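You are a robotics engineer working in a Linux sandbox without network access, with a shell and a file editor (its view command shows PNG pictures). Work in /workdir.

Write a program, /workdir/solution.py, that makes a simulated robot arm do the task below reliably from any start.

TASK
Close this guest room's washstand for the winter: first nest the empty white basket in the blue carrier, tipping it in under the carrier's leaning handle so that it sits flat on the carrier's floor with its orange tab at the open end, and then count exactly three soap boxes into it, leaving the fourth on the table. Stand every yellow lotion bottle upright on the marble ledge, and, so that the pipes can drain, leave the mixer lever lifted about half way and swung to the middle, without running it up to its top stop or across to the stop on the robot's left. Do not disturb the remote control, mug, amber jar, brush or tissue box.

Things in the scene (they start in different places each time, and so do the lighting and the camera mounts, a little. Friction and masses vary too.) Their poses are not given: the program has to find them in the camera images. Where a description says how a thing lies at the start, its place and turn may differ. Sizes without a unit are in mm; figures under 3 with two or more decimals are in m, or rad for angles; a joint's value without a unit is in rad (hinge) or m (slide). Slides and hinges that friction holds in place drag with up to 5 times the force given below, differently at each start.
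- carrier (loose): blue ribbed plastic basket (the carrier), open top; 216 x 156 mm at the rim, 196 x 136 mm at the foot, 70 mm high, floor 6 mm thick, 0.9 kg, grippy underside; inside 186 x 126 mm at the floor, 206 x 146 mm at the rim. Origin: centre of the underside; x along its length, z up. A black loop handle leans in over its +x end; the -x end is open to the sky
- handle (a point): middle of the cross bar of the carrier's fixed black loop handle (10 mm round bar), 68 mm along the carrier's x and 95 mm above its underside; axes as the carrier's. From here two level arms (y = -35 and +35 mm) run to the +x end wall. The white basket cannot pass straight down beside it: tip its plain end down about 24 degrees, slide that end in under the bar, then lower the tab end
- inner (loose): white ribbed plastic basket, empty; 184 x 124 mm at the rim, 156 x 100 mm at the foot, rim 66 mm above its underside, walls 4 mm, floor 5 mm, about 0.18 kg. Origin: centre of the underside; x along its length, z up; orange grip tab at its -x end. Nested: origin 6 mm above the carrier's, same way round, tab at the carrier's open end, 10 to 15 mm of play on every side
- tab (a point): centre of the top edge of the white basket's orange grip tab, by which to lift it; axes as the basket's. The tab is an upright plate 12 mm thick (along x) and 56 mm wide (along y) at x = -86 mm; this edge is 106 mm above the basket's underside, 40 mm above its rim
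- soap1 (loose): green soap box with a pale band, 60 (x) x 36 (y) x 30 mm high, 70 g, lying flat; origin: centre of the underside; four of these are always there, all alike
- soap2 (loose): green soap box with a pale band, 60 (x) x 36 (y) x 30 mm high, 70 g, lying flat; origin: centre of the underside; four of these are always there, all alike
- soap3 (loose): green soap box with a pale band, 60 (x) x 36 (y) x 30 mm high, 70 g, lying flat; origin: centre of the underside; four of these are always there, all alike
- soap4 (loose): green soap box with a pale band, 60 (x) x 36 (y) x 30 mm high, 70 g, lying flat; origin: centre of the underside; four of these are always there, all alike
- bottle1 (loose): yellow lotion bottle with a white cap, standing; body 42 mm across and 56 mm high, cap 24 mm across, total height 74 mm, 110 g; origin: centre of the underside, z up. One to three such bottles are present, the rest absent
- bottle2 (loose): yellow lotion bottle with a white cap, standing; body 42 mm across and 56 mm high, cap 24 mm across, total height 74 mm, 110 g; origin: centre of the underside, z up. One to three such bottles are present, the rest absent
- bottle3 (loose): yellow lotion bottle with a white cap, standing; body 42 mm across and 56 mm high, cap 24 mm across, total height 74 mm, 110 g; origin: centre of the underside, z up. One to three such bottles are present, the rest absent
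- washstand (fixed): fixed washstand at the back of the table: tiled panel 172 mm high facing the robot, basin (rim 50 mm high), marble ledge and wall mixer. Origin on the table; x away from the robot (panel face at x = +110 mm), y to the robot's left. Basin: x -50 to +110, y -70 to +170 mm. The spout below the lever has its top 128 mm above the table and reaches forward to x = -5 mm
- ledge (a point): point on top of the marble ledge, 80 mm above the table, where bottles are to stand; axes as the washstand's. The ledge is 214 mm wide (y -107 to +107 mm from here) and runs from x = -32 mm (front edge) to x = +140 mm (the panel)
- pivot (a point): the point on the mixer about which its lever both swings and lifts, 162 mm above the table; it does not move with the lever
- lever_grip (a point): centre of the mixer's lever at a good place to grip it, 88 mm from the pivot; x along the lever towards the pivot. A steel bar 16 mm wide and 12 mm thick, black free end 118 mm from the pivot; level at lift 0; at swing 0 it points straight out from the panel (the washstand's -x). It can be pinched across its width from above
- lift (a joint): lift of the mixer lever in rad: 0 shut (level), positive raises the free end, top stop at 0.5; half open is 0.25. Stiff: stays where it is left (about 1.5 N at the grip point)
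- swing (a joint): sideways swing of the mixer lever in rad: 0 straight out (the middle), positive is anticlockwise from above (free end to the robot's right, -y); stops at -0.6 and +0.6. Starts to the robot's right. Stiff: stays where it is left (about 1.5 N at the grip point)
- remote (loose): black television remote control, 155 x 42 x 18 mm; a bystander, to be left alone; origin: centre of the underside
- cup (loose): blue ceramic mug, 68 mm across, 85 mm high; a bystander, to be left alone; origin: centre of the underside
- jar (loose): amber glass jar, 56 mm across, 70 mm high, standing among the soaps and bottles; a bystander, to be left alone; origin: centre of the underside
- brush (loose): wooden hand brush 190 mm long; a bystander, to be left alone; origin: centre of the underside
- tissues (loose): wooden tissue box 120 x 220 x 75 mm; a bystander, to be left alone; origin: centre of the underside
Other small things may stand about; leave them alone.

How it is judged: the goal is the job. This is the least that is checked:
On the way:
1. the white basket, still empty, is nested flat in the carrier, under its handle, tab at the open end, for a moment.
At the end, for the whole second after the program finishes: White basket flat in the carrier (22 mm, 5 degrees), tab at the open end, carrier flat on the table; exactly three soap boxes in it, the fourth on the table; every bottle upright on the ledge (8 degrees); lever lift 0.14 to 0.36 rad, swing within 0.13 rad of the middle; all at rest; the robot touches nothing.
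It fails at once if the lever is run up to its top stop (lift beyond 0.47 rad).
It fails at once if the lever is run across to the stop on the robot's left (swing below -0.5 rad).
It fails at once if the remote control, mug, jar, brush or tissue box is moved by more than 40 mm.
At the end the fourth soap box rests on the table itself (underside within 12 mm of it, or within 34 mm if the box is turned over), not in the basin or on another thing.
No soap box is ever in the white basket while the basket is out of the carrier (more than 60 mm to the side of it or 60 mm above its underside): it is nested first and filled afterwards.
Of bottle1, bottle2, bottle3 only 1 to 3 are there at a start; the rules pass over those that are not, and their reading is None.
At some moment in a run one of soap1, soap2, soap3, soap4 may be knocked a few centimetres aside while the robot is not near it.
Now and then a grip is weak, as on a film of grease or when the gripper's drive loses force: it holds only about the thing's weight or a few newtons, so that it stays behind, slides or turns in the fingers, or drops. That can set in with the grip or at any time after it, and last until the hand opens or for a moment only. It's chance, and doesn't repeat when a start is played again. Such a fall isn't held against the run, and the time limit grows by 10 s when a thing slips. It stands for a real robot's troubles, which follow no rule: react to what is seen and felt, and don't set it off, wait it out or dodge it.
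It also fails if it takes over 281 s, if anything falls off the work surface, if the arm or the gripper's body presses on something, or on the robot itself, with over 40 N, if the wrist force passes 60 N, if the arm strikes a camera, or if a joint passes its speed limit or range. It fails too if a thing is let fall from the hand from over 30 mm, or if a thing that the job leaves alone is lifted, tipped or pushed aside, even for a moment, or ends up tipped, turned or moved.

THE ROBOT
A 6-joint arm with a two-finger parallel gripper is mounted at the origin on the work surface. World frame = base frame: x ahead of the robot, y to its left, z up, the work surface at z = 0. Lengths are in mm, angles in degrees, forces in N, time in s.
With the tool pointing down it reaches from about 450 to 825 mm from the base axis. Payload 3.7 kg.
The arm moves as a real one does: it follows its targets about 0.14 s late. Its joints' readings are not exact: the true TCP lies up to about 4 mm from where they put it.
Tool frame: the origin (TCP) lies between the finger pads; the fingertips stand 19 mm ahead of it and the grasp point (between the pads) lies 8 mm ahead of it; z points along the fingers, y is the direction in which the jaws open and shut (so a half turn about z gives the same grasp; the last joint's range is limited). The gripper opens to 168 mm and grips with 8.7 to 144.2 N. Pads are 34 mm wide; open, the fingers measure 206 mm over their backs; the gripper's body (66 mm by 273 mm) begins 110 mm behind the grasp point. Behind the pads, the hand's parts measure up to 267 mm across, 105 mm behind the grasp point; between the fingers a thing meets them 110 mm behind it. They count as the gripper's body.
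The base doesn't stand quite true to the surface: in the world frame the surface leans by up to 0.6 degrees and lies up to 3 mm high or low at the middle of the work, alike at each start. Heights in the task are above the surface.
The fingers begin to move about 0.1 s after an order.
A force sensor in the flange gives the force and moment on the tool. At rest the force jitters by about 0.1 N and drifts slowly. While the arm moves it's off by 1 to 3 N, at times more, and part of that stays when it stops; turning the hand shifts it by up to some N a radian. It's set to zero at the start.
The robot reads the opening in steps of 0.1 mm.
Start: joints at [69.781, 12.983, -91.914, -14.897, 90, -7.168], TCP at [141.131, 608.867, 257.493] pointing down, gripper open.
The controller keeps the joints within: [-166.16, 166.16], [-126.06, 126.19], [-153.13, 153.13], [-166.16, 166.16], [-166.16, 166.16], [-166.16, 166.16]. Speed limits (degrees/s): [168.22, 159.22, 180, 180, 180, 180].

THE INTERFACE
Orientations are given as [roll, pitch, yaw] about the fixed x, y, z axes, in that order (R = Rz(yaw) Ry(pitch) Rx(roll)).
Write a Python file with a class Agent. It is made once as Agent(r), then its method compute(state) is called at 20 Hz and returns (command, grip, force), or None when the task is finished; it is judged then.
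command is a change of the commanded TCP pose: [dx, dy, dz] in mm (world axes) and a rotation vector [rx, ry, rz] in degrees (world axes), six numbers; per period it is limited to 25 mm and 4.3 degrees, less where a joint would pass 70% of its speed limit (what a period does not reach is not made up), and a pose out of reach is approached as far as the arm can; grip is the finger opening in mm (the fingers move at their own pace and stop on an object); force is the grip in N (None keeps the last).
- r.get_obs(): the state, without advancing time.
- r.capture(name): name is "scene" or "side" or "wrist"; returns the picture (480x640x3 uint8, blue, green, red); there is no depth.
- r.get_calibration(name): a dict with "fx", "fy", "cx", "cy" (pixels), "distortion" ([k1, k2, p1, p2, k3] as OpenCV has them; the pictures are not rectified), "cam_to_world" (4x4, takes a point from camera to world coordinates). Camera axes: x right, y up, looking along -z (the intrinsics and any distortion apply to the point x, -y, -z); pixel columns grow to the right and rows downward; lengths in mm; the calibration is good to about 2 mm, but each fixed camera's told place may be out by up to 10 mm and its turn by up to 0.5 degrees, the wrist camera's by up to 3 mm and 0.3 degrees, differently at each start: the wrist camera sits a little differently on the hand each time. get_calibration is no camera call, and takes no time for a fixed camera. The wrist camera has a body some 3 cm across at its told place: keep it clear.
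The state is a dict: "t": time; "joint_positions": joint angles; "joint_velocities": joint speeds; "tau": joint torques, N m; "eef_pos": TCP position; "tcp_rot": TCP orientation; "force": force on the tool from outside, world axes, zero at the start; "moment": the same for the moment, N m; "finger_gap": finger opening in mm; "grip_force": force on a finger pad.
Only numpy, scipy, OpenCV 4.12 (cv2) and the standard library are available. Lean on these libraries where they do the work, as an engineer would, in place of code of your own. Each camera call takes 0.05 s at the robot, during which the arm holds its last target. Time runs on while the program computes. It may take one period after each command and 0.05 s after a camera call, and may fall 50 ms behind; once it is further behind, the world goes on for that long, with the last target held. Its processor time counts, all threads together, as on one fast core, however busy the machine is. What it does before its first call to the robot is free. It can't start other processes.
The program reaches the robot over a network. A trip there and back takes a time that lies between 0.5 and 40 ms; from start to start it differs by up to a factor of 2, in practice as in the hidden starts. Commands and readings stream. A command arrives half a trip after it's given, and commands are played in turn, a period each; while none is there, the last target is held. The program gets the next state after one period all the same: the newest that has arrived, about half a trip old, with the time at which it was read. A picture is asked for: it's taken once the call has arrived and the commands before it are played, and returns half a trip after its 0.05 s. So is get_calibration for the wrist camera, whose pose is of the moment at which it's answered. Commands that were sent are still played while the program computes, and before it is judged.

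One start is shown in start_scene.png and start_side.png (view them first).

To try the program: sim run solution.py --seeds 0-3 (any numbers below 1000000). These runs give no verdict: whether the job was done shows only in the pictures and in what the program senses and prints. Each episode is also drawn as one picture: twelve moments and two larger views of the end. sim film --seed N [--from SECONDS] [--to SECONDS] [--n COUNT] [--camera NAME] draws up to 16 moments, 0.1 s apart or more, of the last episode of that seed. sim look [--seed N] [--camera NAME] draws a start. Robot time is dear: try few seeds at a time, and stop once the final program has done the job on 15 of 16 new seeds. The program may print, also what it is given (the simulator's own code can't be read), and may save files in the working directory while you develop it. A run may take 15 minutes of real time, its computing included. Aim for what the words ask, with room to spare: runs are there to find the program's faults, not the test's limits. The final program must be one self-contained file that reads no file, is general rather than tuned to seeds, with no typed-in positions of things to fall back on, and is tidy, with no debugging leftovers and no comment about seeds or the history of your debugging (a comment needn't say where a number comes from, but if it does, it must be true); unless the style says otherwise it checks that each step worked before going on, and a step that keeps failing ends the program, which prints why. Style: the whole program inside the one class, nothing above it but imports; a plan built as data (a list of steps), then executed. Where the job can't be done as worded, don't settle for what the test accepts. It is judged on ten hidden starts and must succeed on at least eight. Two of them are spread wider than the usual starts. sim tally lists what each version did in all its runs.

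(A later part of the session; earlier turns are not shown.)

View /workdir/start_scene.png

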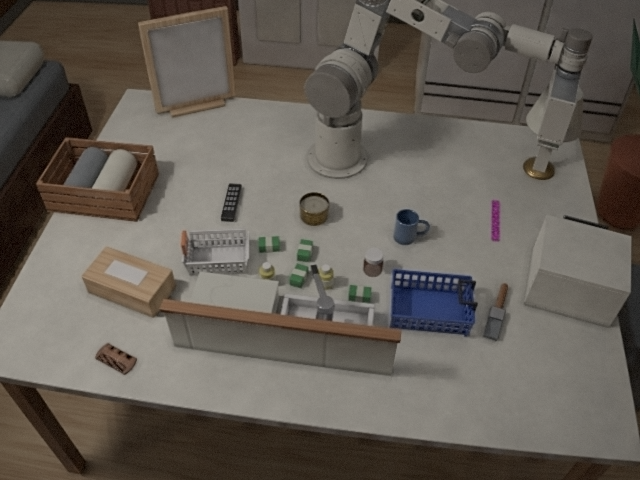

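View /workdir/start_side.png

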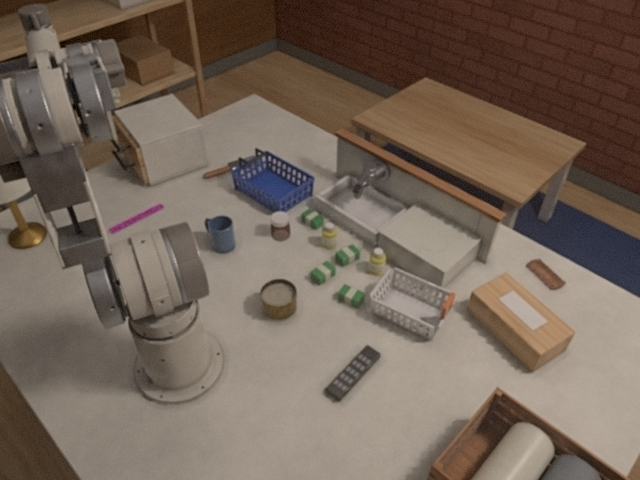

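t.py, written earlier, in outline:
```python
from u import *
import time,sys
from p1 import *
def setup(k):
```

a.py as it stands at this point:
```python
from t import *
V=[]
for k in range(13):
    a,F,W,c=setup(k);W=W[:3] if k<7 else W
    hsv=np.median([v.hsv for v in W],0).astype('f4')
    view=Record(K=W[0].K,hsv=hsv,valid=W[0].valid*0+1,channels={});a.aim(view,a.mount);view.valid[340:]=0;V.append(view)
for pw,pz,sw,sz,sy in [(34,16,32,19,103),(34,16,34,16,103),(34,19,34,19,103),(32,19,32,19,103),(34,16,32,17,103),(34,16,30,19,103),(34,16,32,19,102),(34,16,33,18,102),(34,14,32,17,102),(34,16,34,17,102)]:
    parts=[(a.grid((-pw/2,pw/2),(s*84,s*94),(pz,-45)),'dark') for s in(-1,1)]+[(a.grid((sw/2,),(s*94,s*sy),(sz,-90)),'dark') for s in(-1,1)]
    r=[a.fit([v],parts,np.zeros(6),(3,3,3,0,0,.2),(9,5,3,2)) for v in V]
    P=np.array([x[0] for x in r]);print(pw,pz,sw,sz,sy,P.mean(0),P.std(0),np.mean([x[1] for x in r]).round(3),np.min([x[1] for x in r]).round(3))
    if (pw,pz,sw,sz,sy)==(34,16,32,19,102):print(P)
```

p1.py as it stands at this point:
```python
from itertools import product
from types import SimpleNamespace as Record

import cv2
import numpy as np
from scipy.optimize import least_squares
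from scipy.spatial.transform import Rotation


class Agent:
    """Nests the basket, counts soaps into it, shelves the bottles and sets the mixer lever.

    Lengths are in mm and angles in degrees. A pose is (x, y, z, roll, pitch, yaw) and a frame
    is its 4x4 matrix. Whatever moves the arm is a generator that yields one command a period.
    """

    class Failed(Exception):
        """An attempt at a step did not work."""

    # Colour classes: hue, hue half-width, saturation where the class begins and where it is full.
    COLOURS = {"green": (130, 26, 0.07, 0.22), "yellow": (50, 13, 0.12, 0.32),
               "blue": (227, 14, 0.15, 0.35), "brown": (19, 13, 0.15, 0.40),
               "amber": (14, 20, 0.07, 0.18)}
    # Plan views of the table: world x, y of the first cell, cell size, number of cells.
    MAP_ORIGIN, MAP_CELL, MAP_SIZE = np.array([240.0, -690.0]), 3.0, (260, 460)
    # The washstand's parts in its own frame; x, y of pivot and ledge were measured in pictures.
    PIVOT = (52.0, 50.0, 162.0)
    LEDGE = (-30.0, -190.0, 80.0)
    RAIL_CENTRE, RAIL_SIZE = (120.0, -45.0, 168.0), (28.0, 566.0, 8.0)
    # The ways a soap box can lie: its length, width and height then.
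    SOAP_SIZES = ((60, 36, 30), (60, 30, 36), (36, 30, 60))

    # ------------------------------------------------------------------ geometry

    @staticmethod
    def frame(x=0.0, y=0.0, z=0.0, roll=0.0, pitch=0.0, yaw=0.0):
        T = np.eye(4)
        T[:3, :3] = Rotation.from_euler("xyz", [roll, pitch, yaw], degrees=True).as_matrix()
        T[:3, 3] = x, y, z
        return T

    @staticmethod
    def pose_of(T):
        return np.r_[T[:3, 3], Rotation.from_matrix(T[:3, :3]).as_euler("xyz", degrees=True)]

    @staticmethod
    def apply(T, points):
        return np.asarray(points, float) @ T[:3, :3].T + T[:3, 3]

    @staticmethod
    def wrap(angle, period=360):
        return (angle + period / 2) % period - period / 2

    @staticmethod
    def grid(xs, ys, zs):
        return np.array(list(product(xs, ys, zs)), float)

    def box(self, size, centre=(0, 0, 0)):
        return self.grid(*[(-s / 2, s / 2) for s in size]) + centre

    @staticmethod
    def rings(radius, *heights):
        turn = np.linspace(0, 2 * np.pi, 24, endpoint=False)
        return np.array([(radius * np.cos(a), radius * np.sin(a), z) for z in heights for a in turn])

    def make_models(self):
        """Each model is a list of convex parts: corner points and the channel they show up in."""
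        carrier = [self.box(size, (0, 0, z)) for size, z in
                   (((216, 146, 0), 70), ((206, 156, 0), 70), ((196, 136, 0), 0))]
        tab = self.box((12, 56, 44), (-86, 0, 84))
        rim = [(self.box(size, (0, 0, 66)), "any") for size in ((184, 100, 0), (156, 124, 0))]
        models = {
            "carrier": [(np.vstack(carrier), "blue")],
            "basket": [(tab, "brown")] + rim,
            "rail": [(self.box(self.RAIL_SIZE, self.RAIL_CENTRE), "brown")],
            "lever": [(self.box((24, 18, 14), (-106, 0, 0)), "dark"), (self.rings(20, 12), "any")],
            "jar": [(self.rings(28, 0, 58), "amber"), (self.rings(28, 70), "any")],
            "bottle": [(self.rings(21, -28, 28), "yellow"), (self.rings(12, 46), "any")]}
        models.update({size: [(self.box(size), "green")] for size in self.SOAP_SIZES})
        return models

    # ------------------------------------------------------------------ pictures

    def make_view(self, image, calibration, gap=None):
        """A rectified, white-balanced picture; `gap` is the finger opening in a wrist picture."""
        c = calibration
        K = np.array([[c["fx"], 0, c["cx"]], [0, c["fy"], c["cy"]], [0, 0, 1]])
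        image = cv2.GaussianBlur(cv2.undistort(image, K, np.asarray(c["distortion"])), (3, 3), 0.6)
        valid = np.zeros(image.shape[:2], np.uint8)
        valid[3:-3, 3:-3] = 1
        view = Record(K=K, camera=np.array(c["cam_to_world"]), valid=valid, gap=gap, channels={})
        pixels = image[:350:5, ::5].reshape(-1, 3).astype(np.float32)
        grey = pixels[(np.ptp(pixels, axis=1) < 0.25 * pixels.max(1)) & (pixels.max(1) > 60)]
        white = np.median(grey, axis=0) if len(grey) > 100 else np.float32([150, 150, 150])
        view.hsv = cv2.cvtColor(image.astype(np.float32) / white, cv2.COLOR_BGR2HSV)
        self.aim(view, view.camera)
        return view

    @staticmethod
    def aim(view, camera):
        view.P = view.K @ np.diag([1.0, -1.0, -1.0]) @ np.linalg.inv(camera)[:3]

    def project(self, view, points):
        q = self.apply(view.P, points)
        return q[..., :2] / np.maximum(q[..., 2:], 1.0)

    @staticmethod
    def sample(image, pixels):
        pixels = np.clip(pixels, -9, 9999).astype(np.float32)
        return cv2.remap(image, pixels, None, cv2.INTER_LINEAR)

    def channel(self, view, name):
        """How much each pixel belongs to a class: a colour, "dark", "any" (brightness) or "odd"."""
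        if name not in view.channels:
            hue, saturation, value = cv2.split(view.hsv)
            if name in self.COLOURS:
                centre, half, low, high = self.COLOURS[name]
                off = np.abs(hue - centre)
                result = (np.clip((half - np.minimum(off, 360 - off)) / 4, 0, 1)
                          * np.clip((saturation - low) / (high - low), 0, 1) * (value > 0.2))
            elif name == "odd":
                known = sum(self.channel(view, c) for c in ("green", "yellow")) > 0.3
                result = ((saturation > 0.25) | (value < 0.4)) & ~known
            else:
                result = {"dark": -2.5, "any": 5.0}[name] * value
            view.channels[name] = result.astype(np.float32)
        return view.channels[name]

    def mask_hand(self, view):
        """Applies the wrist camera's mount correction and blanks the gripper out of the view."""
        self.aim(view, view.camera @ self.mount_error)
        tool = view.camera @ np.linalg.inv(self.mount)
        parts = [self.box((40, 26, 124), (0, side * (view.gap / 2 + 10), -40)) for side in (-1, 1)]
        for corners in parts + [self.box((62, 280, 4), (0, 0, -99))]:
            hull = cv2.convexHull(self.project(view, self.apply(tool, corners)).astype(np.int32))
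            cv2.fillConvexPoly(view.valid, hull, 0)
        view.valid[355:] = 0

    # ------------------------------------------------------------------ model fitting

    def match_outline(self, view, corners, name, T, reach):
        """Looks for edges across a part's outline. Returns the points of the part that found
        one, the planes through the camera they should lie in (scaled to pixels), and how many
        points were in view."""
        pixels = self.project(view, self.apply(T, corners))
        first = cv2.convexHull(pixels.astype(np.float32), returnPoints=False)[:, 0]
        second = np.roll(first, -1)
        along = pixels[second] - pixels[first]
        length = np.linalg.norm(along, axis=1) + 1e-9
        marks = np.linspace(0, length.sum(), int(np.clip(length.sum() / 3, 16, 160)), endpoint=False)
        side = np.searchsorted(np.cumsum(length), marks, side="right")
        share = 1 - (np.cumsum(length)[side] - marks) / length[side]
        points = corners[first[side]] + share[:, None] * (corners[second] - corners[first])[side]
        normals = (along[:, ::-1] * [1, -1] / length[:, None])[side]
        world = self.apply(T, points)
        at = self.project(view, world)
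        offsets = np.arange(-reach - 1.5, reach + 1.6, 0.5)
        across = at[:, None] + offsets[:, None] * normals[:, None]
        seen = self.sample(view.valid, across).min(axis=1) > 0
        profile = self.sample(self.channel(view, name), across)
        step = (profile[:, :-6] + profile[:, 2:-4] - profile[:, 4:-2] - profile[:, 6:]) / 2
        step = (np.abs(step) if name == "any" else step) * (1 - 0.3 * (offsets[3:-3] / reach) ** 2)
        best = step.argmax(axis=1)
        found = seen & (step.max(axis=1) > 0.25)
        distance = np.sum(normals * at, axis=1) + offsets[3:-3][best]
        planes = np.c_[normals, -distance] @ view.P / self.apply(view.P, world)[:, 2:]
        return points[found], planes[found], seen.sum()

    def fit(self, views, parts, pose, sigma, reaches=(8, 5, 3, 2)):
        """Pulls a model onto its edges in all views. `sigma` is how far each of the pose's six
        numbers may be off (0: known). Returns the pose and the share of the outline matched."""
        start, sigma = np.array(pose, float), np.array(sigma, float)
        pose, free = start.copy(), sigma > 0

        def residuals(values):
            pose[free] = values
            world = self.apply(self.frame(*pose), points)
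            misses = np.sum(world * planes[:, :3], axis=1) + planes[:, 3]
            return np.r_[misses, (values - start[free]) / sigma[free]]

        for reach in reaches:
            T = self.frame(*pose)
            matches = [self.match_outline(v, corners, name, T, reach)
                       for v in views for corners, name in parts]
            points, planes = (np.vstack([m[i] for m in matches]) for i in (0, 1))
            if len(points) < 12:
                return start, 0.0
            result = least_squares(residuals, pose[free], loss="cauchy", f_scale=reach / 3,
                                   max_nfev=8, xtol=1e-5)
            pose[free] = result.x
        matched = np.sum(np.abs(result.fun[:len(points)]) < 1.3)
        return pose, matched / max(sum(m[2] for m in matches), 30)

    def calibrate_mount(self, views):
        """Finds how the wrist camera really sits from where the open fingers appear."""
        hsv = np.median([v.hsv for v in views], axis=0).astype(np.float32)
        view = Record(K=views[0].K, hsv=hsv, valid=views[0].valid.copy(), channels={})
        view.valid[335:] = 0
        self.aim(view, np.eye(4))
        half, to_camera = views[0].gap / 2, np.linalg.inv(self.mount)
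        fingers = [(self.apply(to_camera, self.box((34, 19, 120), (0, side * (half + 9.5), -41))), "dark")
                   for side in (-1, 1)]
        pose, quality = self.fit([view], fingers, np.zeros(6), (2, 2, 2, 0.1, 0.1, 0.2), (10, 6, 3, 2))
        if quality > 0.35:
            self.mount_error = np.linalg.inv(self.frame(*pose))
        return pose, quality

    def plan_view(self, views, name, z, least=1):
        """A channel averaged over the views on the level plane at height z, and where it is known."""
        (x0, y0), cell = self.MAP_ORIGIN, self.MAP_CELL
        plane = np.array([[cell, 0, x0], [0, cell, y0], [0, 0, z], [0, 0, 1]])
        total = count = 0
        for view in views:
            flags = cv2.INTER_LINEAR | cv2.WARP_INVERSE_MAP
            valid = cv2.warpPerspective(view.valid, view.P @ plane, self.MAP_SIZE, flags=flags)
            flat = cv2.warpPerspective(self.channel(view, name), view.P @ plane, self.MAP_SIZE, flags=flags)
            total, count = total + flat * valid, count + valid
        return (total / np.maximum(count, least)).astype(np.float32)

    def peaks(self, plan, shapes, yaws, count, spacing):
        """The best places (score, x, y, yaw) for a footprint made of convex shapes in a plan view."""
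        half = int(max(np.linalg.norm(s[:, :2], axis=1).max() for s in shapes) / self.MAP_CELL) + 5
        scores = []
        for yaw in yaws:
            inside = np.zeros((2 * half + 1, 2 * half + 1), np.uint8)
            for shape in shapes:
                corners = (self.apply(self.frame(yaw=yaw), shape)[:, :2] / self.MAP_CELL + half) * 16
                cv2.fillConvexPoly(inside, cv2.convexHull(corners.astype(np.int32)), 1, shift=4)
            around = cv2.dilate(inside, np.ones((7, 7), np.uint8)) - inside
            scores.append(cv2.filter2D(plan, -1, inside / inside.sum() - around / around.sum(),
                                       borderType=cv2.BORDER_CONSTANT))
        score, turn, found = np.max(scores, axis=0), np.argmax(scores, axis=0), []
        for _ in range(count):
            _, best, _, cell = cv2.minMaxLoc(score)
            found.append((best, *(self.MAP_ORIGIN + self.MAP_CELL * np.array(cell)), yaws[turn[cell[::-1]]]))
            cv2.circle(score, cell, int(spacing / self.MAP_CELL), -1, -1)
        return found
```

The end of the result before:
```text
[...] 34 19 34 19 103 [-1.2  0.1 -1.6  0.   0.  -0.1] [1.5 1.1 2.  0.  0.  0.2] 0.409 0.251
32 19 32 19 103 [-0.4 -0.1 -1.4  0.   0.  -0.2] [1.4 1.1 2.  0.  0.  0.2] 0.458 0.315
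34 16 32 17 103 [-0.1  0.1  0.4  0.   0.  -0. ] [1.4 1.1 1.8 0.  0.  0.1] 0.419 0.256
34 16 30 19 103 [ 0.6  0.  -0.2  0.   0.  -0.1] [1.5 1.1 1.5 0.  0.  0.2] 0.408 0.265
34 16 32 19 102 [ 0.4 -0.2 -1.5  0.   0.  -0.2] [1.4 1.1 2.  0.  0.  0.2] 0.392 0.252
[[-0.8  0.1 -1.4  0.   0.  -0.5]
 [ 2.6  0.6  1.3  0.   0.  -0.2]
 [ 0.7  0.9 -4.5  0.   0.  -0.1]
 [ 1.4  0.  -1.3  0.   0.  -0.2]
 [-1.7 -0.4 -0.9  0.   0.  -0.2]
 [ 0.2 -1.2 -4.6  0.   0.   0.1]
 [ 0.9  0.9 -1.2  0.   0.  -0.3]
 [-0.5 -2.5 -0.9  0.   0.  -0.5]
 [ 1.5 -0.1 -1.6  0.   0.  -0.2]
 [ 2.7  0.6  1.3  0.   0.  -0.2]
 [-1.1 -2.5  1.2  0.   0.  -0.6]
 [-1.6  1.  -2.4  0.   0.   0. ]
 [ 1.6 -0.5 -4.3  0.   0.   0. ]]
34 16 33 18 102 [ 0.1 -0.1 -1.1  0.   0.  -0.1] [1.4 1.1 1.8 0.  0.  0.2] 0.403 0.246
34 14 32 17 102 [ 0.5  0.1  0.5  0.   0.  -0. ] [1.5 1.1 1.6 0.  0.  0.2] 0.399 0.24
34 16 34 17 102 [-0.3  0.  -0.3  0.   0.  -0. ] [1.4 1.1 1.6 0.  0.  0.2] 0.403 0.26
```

```bash
cd /workdir; python3 - <<'E'
s=open('p1.py').read()
a=s.index('        fingers = [(self.apply(to_camera');b=s.index('    def plan_view')
s=s[:a]+'''        pads = [self.grid((-17, 17), (side * half, side * (half + 10)), (16, -45)) for side in (-1, 1)]
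        backs = [self.grid((16,), (side * (half + 10), side * (half + 19)), (19, -90)) for side in (-1, 1)]
        fingers = [(self.apply(to_camera, corners), "dark") for corners in pads + backs]
        pose, quality = self.fit([view], fingers, np.zeros(6), (2, 2, 2, 0, 0, 0.1), (9, 5, 3, 2))
        if quality > 0.2 and np.linalg.norm(pose[:3]) < 6:
            self.mount_error = np.linalg.inv(self.frame(*pose))

'''+s[b:]
s=s.replace('''name, z, least=1):
        """A channel averaged over the views on the level plane at height z, and where it is known."""''','''name, z, least=1):
        """A channel on the level plane at height z, averaged over at least `least` views."""''')
s+='''
    # ------------------------------------------------------------------ finding things

    def best_fit(self, views, model, guesses, sigma, least, what, reaches=(8, 5, 3, 2)):
        fits = [self.fit(views, self.models[model], guess, sigma, reaches) for guess in guesses]
        pose, quality = max(fits, key=lambda f: f[1])
        self.require(quality > least, f"cannot make out the {what}")
        return pose

    def find_washstand(self, views):
        """The wooden rail on the panel gives the turn; the mixer's round hub fixes the place."""
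        _, x, y, yaw = self.peaks(self.plan_view(views, "brown", 172), [self.box(self.RAIL_SIZE)],
                                  np.arange(-40, 41, 2.0), 1, 0)[0]
        guess = self.frame(x, y, yaw=yaw) @ self.frame(*np.negative(self.RAIL_CENTRE[:2]))
        pose = self.best_fit(views, "rail", [self.pose_of(guess)], (9, 9, 0, 0, 0, 2), 0.4,
                             "washstand", (14, 8, 4, 2))
        self.stand = self.frame(*pose)
        self.stand_yaw = pose[5]

    def find_lever(self, views):
        """Lever pose: origin at the pivot, pitch = lift, yaw = the washstand's plus the swing."""
        pivot = self.apply(self.stand, self.PIVOT)
        guesses = [(*pivot, 0, lift, self.stand_yaw + swing)
                   for swing in np.arange(-34, 37, 2.0) for lift in range(0, 29, 4)]
        tips = np.array([self.apply(self.frame(*g), self.box((14, 10, 0), (-106, 0, 7))) for g in guesses])
        total = count = 0
        for view in views:
            pixels = self.project(view, tips)
            seen = self.sample(view.valid, pixels)
            total += (self.sample(self.channel(view, "dark"), pixels) * seen).sum(axis=1)
            count += seen.sum(axis=1)
        darkest = np.argsort((total - 2.5) / (count + 1))[-3:]
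        self.lever = self.best_fit(views, "lever", [guesses[i] for i in darkest], (3, 3, 2, 0, 5, 5),
                                   0.35, "lever")

    def find_carrier(self, views):
        rim = self.box((216, 156, 0))
        _, x, y, yaw = self.peaks(self.plan_view(views, "blue", 60), [rim], np.arange(0, 180, 6.0), 1, 0)[0]
        pose = self.best_fit(views, "carrier", [(x, y, 0, 0, 0, yaw)], (9, 9, 0, 0, 0, 5), 0.4,
                             "carrier", (14, 8, 4, 2))
        blackness = []
        for turn in (0, 180):
            bar = self.apply(self.frame(*pose) @ self.frame(yaw=turn), self.grid([68], range(-30, 31, 5), [95]))
            colours = np.vstack([self.sample(v.hsv, pixels)[self.sample(v.valid, pixels) > 0]
                                 for v in views for pixels in [self.project(v, bar[None])]])
            blackness.append(np.mean((colours[:, 1] < 0.35) & (colours[:, 2] < 0.7)))
        pose[5] += 180 * np.argmax(blackness)
        self.carrier = pose

    def find_basket(self, views, heights=(0,), lean=0):
        """Finds the orange tab, then the side of it on which the rim lies."""
        top = self.box((12, 56, 0))
        places = [(score, x, y, yaw, z) for z in heights for score, x, y, yaw in
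                  self.peaks(self.plan_view(views, "orange", z + 100, 2), [top], np.arange(0, 180, 10.0), 3, 40)]
        guesses = [self.pose_of(self.frame(x, y, z, yaw=yaw + turn) @ self.frame(86))
                   for _, x, y, yaw, z in sorted(places)[-3:] for turn in (0, 180)]
        self.basket = self.best_fit(views, "basket", guesses, (9, 9, 3 + lean, lean, lean, 8), 0.3, "basket")

    def find_jar(self, views):
        places = self.peaks(self.plan_view(views, "amber", 20, 3), [self.rings(28, 0)], [0], 5, 25)
        self.jar = self.best_fit(views, "jar", [(x, y, 0, 0, 0, 0) for _, x, y, _ in places],
                                 (12, 12, 0, 0, 0, 0), 0.3, "jar", (12, 8, 4, 2))

    def find_soaps(self, views, floor=0):
        ends = [self.box((20, 36, 0), (x, 0, 0)) for x in (-20, 20)]
        plan, soaps = self.plan_view(views, "green", floor + 30, 2), []
        for score, x, y, yaw in self.peaks(plan, ends, np.arange(0, 180, 10.0), 6, 30):
            if score > 0.15:
                pose, q = self.fit(views, self.models[(60, 36, 30)], (x, y, floor + 15, 0, 0, yaw), (6, 6, 4, 0, 0, 10))
                soaps.append((score, pose, q))
        return soaps

    def find_bottles(self, views, floor=0):
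        plan, soaps = self.plan_view(views, "yellow", floor + 50, 2), []
        for score, x, y, yaw in self.peaks(plan, [self.rings(21, 0)], [0], 6, 40):
            if score > 0.08:
                pose, q = self.fit(views, self.models["bottle"], (x, y, floor + 28, 0, 0, 0), (6, 6, 4, 0, 0, 0))
                soaps.append((score, pose, q))
        return soaps

    def require(self, condition, reason):
        if not condition:
            raise self.Failed(reason)
'''
s=s.replace('''"amber": (14, 20, 0.07, 0.18)}''','''"orange": (17, 11, 0.25, 0.45), "amber": (12, 18, 0.07, 0.18)}''')
s=s.replace('[(tab, "brown")]','[(tab, "orange")]')
open('p1.py','w').write(s)
E
cat > a.py <<'E'
from t import *
ims=[]
of=Agent.fit
def fit(s,*A,**K):
    r=of(s,*A,**K);s.qs.append(round(r[1],2));return r
Agent.fit=fit;Agent.qs=[]
for k in range(7,13):
    a,F,W,c=setup(k);print(k)
    items=[]
    for f,n,m in [(a.find_washstand,'stand','rail'),(a.find_lever,'lever','lever'),(a.find_carrier,'carrier','carrier'),(a.find_basket,'basket','basket'),(a.find_jar,'jar','jar')]:
        t=time.time();a.qs=[]
        try: f(W)
        except a.Failed as e: print(e,a.qs);continue
        p=getattr(a,n);p=a.pose_of(p) if n=='stand' else p
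        print(' ',n,p,np.array(a.qs).tolist(),round(time.time()-t,2));items.append((a.models[m],p))
    Si=np.linalg.inv(a.stand);S=a.stand;p=a.pose_of(S)
    print('  rail',a.fit(W,a.models['rail'],p,(9,9,9,0,0,2))[0]-p,[a.fit(W,[(a.box((28,1,8),(120,y,168)),'brown')],p,(1,9,0,0,0,0))[0][1].round(1)-p[1].round(1) for y in (238,-328)])
    hub,q=a.fit(W,[(a.rings(20,0),'any')],[*a.apply(S,[52,50,174]),0,0,0],(9,9,9,0,0,0));print('  hub',a.apply(Si,hub[:3]),q)
    led,q=a.fit(W,[(a.box((172,214,0),(54,0,0)),'any')],[*a.apply(S,a.LEDGE),0,0,p[5]],(9,9,9,0,0,0));print('  ledge',a.apply(Si,led[:3]),q)
    t=time.time()
    for f,m in [(a.find_soaps,(60,36,30)),(a.find_bottles,'bottle')]:
      for s,p,q in f(W): print('  ',m,round(s,2),p,round(q,2));items.append((a.models[m],p))
    print(time.time()-t)
    ims+=[draw(a,W[i],items)[:360] for i in (0,3,6)]
cv2.imwrite('m.png',tile(ims,3))
E
python3 a.py
```

View /workdir/m.png

```text
7
  stand [650.9 -66.9   0.    0.    0.    0.7] [0.93] 0.29
  lever [699.4 -12.3 152.8   0.    4.2  26.3] [0.6, 0.58, 0.61] 0.09
  carrier [464.2 382.9   0.    0.    0.  106. ] [0.84] 0.17
  basket [ 382.6 -342.9   26.7    0.     0.    87.4] [0.18, 0.17, 0.43, 0.28, 0.22, 0.26] 0.34
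cannot make out the jar [np.float64(0.15), np.float64(0.13), np.float64(0.18), np.float64(0.25), np.float64(0.19)]
  rail [ 0.2 -0.6  5.7  0.   0.  -0. ] [np.float64(-0.7999999999999972), np.float64(3.4000000000000057)]
  hub [ 49.6  54.2 163.9] 0.711864406779661
  ledge [ -30.8 -188.6   74.7] 0.733615221987315
   (60, 36, 30) 0.74 [538.9 224.7  17.3   0.    0.   75.6] 0.6
   (60, 36, 30) 0.73 [477.5 147.6  15.4   0.    0.   -1.2] 0.58
   (60, 36, 30) 0.71 [483.5  52.7  14.2   0.    0.  173.1] 0.61
   (60, 36, 30) 0.7 [ 408.5 -100.    10.6    0.     0.   173.5] 0.63
   (60, 36, 30) 0.39 [549.2 263.7  17.9   0.    0.   76.5] 0.29
   (60, 36, 30) 0.37 [518.5 146.4  16.3   0.    0.   -1.9] 0.33
   bottle 0.47 [ 520.9 -127.7   24.4    0.     0.     0. ] 0.53
   bottle 0.45 [544.4 -21.4  26.5   0.    0.    0. ] 0.56
   bottle 0.28 [313.8 -50.7  25.2   0.    0.    0. ] 0.12
   bottle 0.1 [329.6  -4.2  32.3   0.    0.    0. ] 0.12
0.31659507751464844
8
  stand [684.9  35.8   0.    0.    0.    0.1] [0.8] 0.27
  lever [735.5  89.9 154.8   0.    1.8  18.3] [0.56, 0.57, 0.56] 0.07
  carrier [534.6 324.1   0.    0.    0.   76. ] [0.77] 0.16
  basket [ 493.  -316.2  -13.     0.     0.    79.9] [0.31, 0.17, 0.29, 0.3, 0.5, 0.19] 0.33
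cannot make out the jar [np.float64(0.13), np.float64(0.2), np.float64(0.09), np.float64(0.14), np.float64(0.16)]
  rail [ 0.2  0.2 -2.2  0.   0.   0. ] [np.float64(-1.0999999999999943), np.float64(1.7000000000000028)]
  hub [ 50.6  53.8 164.8] 0.7159090909090909
  ledge [ -30.8 -188.5   74.3] 0.8145315487571702
   (60, 36, 30) 0.71 [568.4 132.2  13.5   0.    0.   55.9] 0.53
   (60, 36, 30) 0.69 [520.4  60.6  13.4   0.    0.  153.2] 0.6
   (60, 36, 30) 0.69 [376.1 193.6  14.8   0.    0.  147.2] 0.51
   (60, 36, 30) 0.66 [ 564.8 -164.3    8.9    0.     0.   118.7] 0.58
   (60, 36, 30) 0.36 [481.   83.4  13.4   0.    0.  147.2] 0.21
   (60, 36, 30) 0.35 [590.5 166.7  15.5   0.    0.   59.8] 0.22
   bottle 0.49 [ 356.9 -220.6   25.     0.     0.     0. ] 0.51
   bottle 0.46 [423.6  39.   24.8   0.    0.    0. ] 0.47
   bottle 0.43 [421.6 -88.1  24.1   0.    0.    0. ] 0.48
   bottle 0.09 [317.2 -46.3  27.4   0.    0.    0. ] 0.12
0.3213207721710205
9
  stand [671.2 -13.2   0.    0.    0.   -2.1] [0.97] 0.28
  lever [722.9  38.9 153.8   0.    2.3  13.4] [0.59, 0.6, 0.59] 0.08
  carrier [519.5 294.6   0.    0.    0.   83.1] [0.88] 0.17
  basket [ 465.3 -419.4    5.9    0.     0.    75.2] [0.22, 0.31, 0.25, 0.21, 0.52, 0.3] 0.34
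cannot make out the jar [np.float64(0.1), np.float64(0.14), np.float64(0.14), np.float64(0.22), np.float64(0.12)]
  rail [-0.6 -2.3 10.5  0.   0.   0. ] [np.float64(-0.9000000000000004), np.float64(2.0999999999999996)]
  hub [ 48.8  54.4 164.5] 0.8275862068965517
  ledge [ -32.1 -188.8   74.5] 0.5096525096525096
   (60, 36, 30) 0.72 [ 499.7 -139.9   11.5    0.     0.    79. ] 0.73
   (60, 36, 30) 0.71 [ 417.2 -203.7   12.7    0.     0.   107.8] 0.7
   (60, 36, 30) 0.71 [527.5 129.1  15.4   0.    0.  162.7] 0.71
   (60, 36, 30) 0.66 [402.3 151.5  16.9   0.    0.  124.5] 0.69
   (60, 36, 30) 0.38 [ 428.7 -241.2   12.8    0.     0.   106.6] 0.29
   (60, 36, 30) 0.37 [ 492.  -179.5   15.     0.     0.    77.2] 0.31
   bottle 0.52 [513.2  51.4  26.2   0.    0.    0. ] 0.66
   bottle 0.49 [454.9 -44.4  27.    0.    0.    0. ] 0.61
   bottle 0.36 [315.9 -53.2  28.4   0.    0.    0. ] 0.17
   bottle 0.23 [321.  -9.  28.   0.   0.   0.] 0.0
0.3265268802642822
10
  stand [648.5  83.8   0.    0.    0.   -1.1] [0.93] 0.31
  lever [699.2 137.6 155.9   0.    3.2  25.4] [0.57, 0.58, 0.57] 0.09
  carrier [481.3 404.4   0.    0.    0.   78.5] [0.69] 0.2
  basket [ 521.8 -329.4  -12.2    0.     0.   101.8] [0.12, 0.25, 0.13, 0.25, 0.54, 0.2] 0.37
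  jar [397.  -10.3   0.    0.    0.    0. ] [0.09, 0.1, 0.46, 0.21, 0.17] 0.12
  rail [ 0.4 -7.2 15.8  0.   0.   0. ] [np.float64(-0.09999999999999432), np.float64(0.10000000000000853)]
  hub [ 49.   54.6 166.4] 0.6605504587155964
  ledge [ -31.2 -188.    74.8] 0.7006578947368421
   (60, 36, 30) 0.79 [518.8 214.5  16.6   0.    0.   20.1] 0.65
   (60, 36, 30) 0.73 [456.  -92.7  13.9   0.    0.   66.1] 0.7
   (60, 36, 30) 0.72 [407.8 122.2  16.8   0.    0.  142.1] 0.69
   (60, 36, 30) 0.72 [520.6   4.1  13.6   0.    0.   48.6] 0.66
   (60, 36, 30) 0.39 [555.8 228.1  17.2   0.    0.   21. ] 0.35
   (60, 36, 30) 0.38 [481.2 196.4  19.1   0.    0.   28.5] 0.22
   bottle 0.48 [ 529.8 -166.5   21.8    0.     0.     0. ] 0.67
0.2743034362792969
11
  stand [690.3  11.4   0.    0.    0.    0.4] [0.78] 0.29
  lever [740.3  64.1 152.1   0.    2.6  24.9] [0.63, 0.6, 0.6] 0.08
  carrier [543.9 357.7   0.    0.    0.   74.3] [0.92] 0.17
  basket [ 511.4 -342.5   -9.4    0.     0.    78.2] [0.22, 0.22, 0.24, 0.12, 0.5, 0.21] 0.34
cannot make out the jar [np.float64(0.14), np.float64(0.14), np.float64(0.14), np.float64(0.18), np.float64(0.19)]
  rail [ 0.2 -0.8 -1.7  0.   0.  -0. ] [np.float64(-2.4000000000000004), np.float64(0.6999999999999993)]
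  hub [ 50.2  52.4 163.5] 0.7727272727272727
  ledge [ -30.7 -190.6   74. ] 0.7064579256360078
   (60, 36, 30) 0.74 [575.1 117.   12.7   0.    0.   91.1] 0.69
   (60, 36, 30) 0.7 [ 556.1 -179.6   10.3    0.     0.    44.3] 0.7
   (60, 36, 30) 0.67 [527.1 -62.8  11.1   0.    0.  132.3] 0.63
   (60, 36, 30) 0.66 [ 442.9 -193.1   10.     0.     0.    17.7] 0.68
   (60, 36, 30) 0.37 [ 526.2 -209.7   31.4    0.     0.    45.2] 0.25
   (60, 36, 30) 0.36 [574.7 156.3  14.2   0.    0.   91.2] 0.28
   bottle 0.54 [463.2 201.8  26.6   0.    0.    0. ] 0.48
   bottle 0.49 [430.1  11.4  25.7   0.    0.    0. ] 0.47
   bottle 0.49 [ 414.6 -126.2   23.5    0.     0.     0. ] 0.6
   bottle 0.37 [326.  -62.3  15.8   0.    0.    0. ] 0.2
   bottle 0.23 [318.   -5.6  10.8   0.    0.    0. ] 0.18
0.34009242057800293
12
  stand [678.   -6.4   0.    0.    0.    0.7] [0.83] 0.3
  lever [727.8  46.2 152.7   0.    3.4  23.2] [0.56, 0.59, 0.6] 0.08
  carrier [493.2 391.7   0.    0.    0.   79.6] [0.73] 0.17
cannot make out the basket [np.float64(0.19), np.float64(0.18), np.float64(0.18), np.float64(0.15), np.float64(0.22), np.float64(0.2)]
cannot make out the jar [np.float64(0.15), np.float64(0.13), np.float64(0.2), np.float64(0.19), np.float64(0.15)]
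  rail [-0.6  4.4  8.2  0.   0.  -0. ] [np.float64(-1.799999999999999), np.float64(0.9000000000000004)]
  hub [ 49.8  52.  164.1] 0.7954545454545454
  ledge [ -30.1 -190.6   74.2] 0.7400793650793651
   (60, 36, 30) 0.73 [520.7  48.5  15.7   0.    0.  167.9] 0.67
   (60, 36, 30) 0.71 [428.6 245.5  18.7   0.    0.    4.4] 0.69
   (60, 36, 30) 0.7 [430.   47.6  15.    0.    0.   15.7] 0.73
   (60, 36, 30) 0.7 [566.6 -47.   13.3   0.    0.   86.1] 0.69
   (60, 36, 30) 0.51 [472.6  53.1  15.2   0.    0.  179.8] 0.38
   (60, 36, 30) 0.38 [382.7 241.9  19.9   0.    0.    4.3] 0.33
   bottle 0.54 [472.5 -65.2  25.    0.    0.    0. ] 0.58
   bottle 0.51 [ 474.7 -152.    22.8    0.     0.     0. ] 0.64
   bottle 0.5 [ 506.2 -237.    20.8    0.     0.     0. ] 0.68
   bottle 0.33 [315.4 -48.7  28.7   0.    0.    0. ] 0.17
   bottle 0.22 [312.3   1.3  18.1   0.    0.    0. ] 0.11
0.3409385681152344
```

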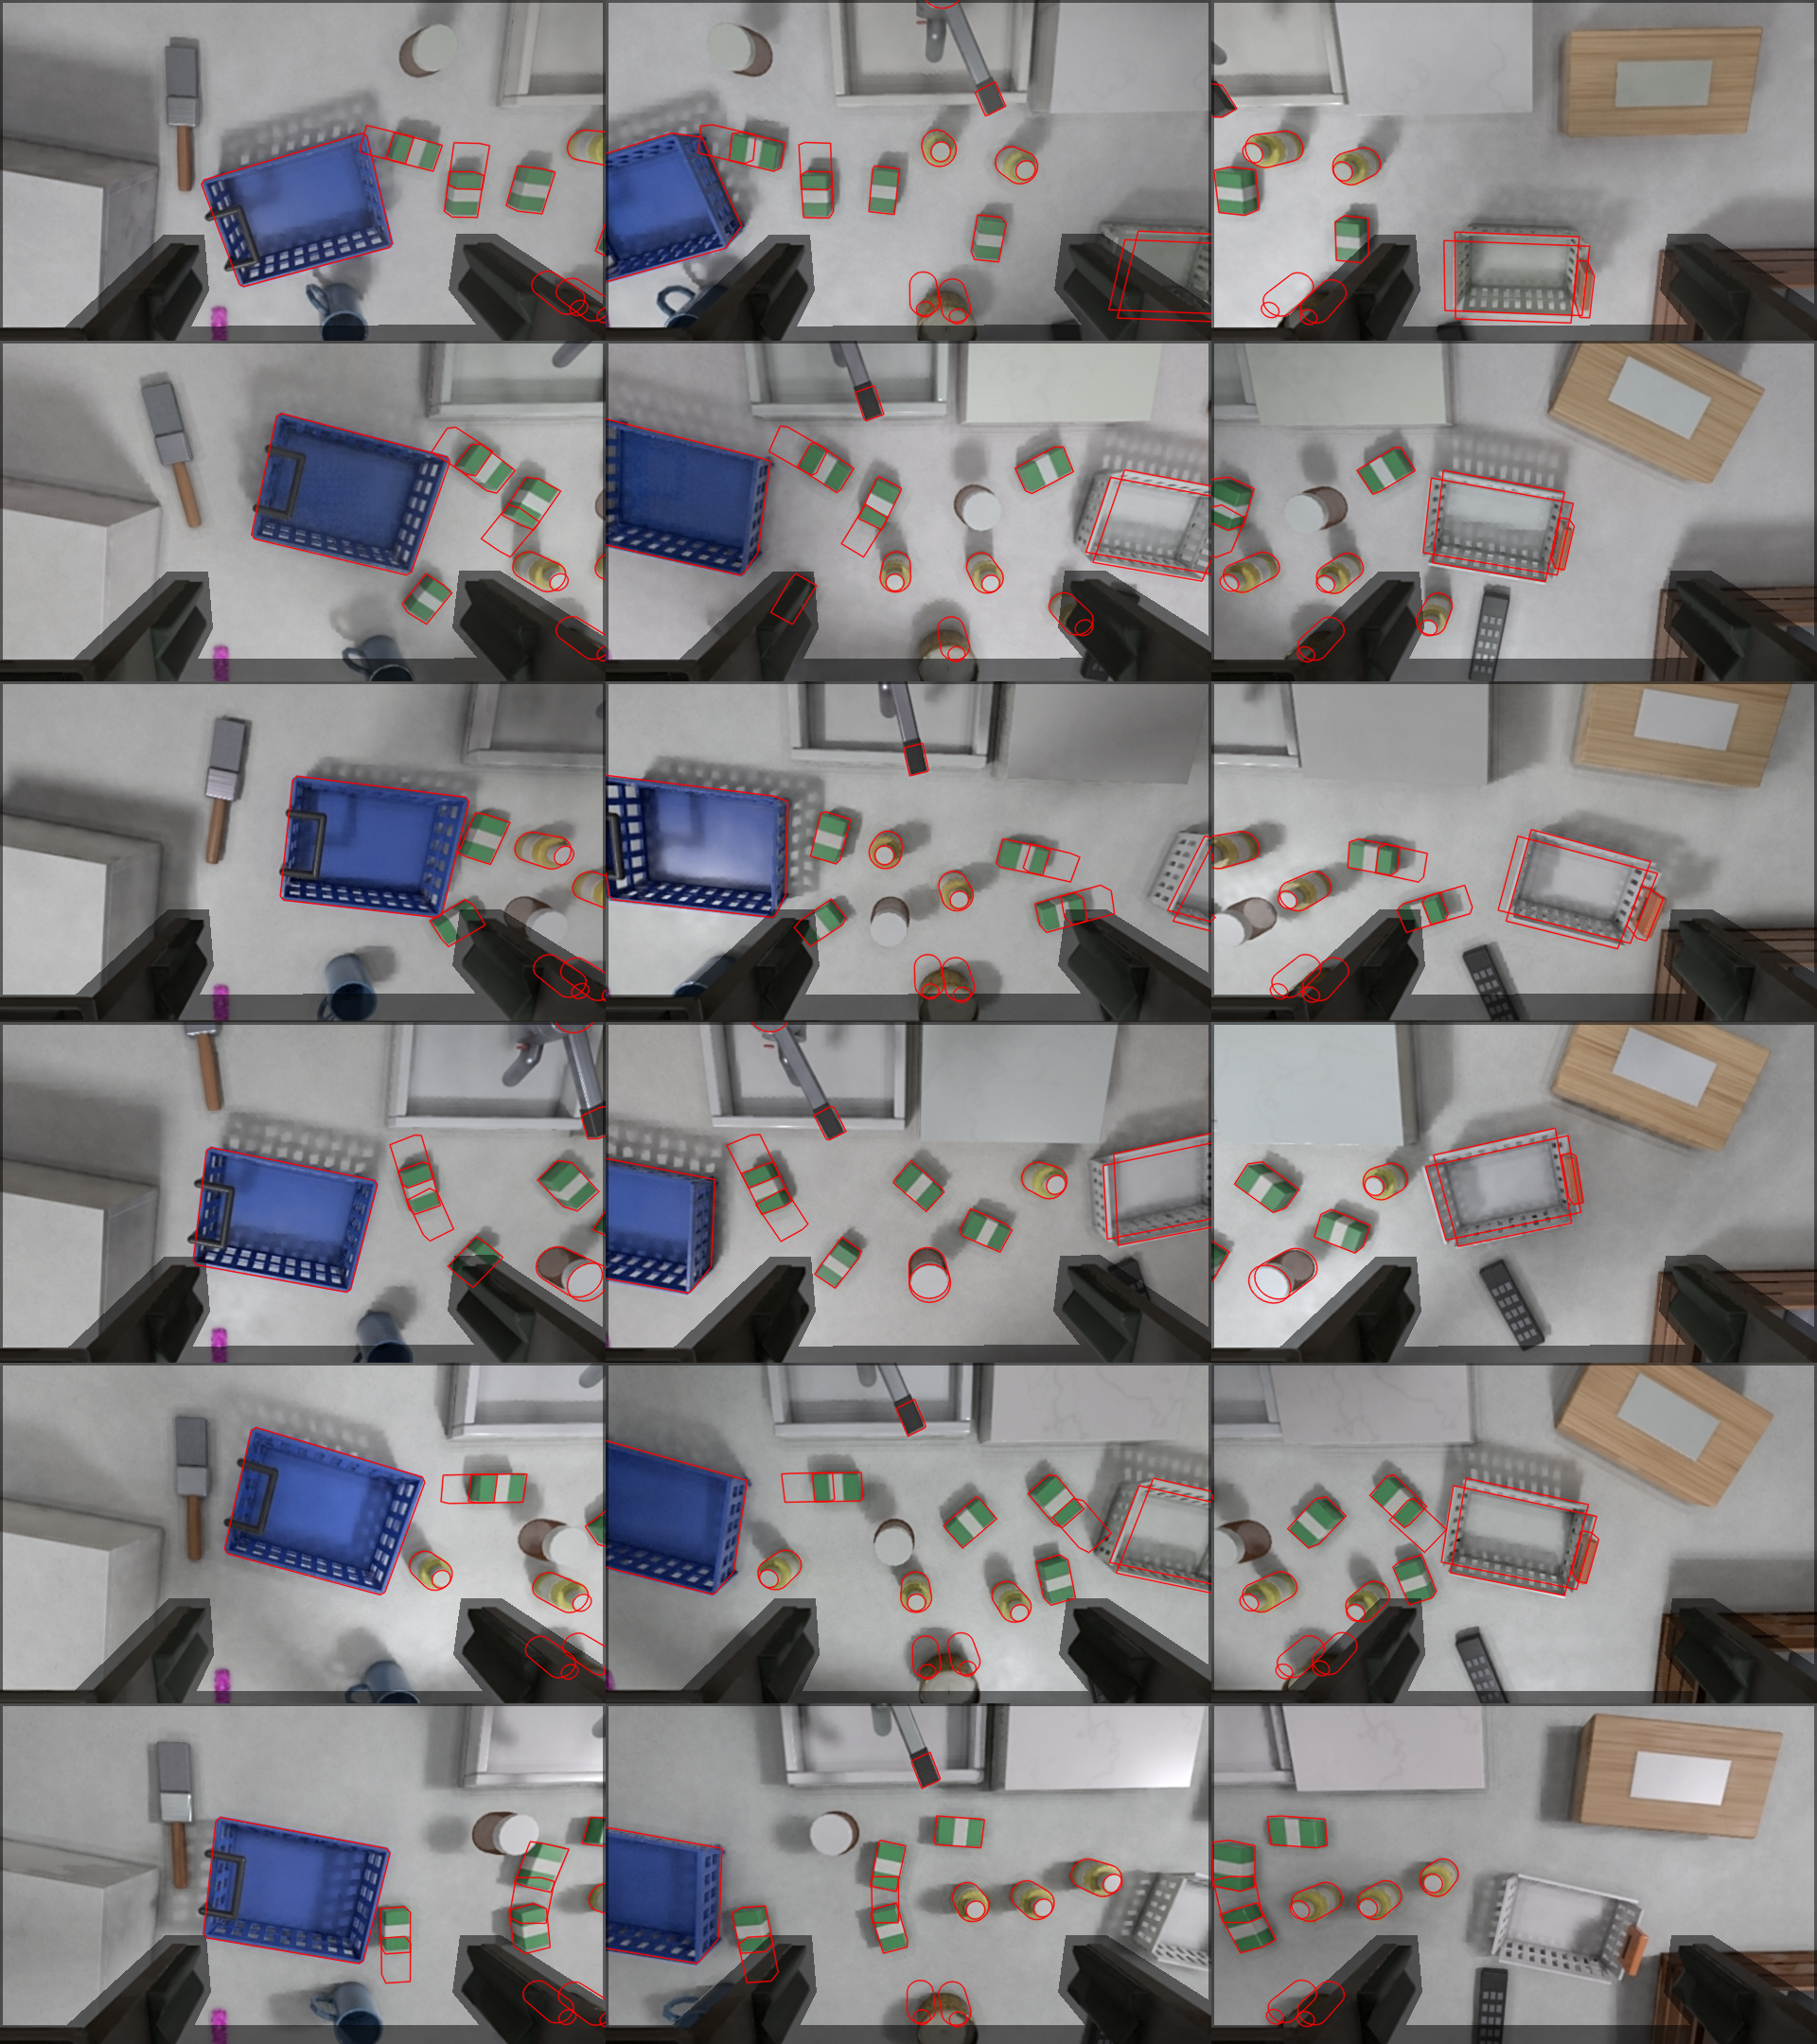

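```bash
cd /workdir; cat > a.py <<'E'
from t import *
ims=[];z=[]
for k in range(7,13):
    a,F,W,c=setup(k)
    for v in W+F:
        h,s,val=cv2.split(v.hsv)
        v.channels['amber']=a.channel(v,'amber')*np.clip((.40-s)/.06,0,1)
    ims+=[(np.dstack([a.plan_view(W,'amber',10,3),a.plan_view(F,'amber',25,2),a.plan_view(W,'orange',100,1)])*255).astype('uint8').transpose(1,0,2)[::-1,::-1]]
    j=a.peaks(a.plan_view(W,'amber',10,3),[a.rings(28,0)],[0],4,30);print(np.array(j).round(2).tolist())
    v=W[3];u=a.project(v,[*j[0][1:3],30]).astype(int).clip(50,590);z.append(cv2.resize(draw(a,v,[])[u[1]-50:u[1]+50,u[0]-50:u[0]+50],(460,460),interpolation=cv2.INTER_CUBIC))
cv2.imwrite('m.png',np.vstack([tile(ims,3),tile(z,3)]))
E
python3 a.py
```

View /workdir/m.png

```text
[[0.34, 663.0, 222.0, 0.0], [0.21, 861.0, -426.0, 0.0], [0.18, 366.0, -579.0, 0.0], [0.18, 765.0, 162.0, 0.0]]
[[0.25, 513.0, 543.0, 0.0], [0.25, 519.0, -72.0, 0.0], [0.23, 696.0, -414.0, 0.0], [0.19, 549.0, 546.0, 0.0]]
[[0.27, 516.0, 507.0, 0.0], [0.27, 552.0, 501.0, 0.0], [0.21, 414.0, 48.0, 0.0], [0.13, 300.0, -579.0, 0.0]]
[[0.49, 399.0, -9.0, 0.0], [0.15, 687.0, 501.0, 0.0], [0.15, 648.0, 498.0, 0.0], [0.15, 426.0, 6.0, 0.0]]
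[[0.37, 507.0, 42.0, 0.0], [0.12, 498.0, 537.0, 0.0], [0.11, 489.0, -447.0, 0.0], [0.11, 591.0, -549.0, 0.0]]
[[0.35, 567.0, 117.0, 0.0], [0.26, 681.0, -519.0, 0.0], [0.21, 810.0, -225.0, 0.0], [0.21, 684.0, -489.0, 0.0]]
```

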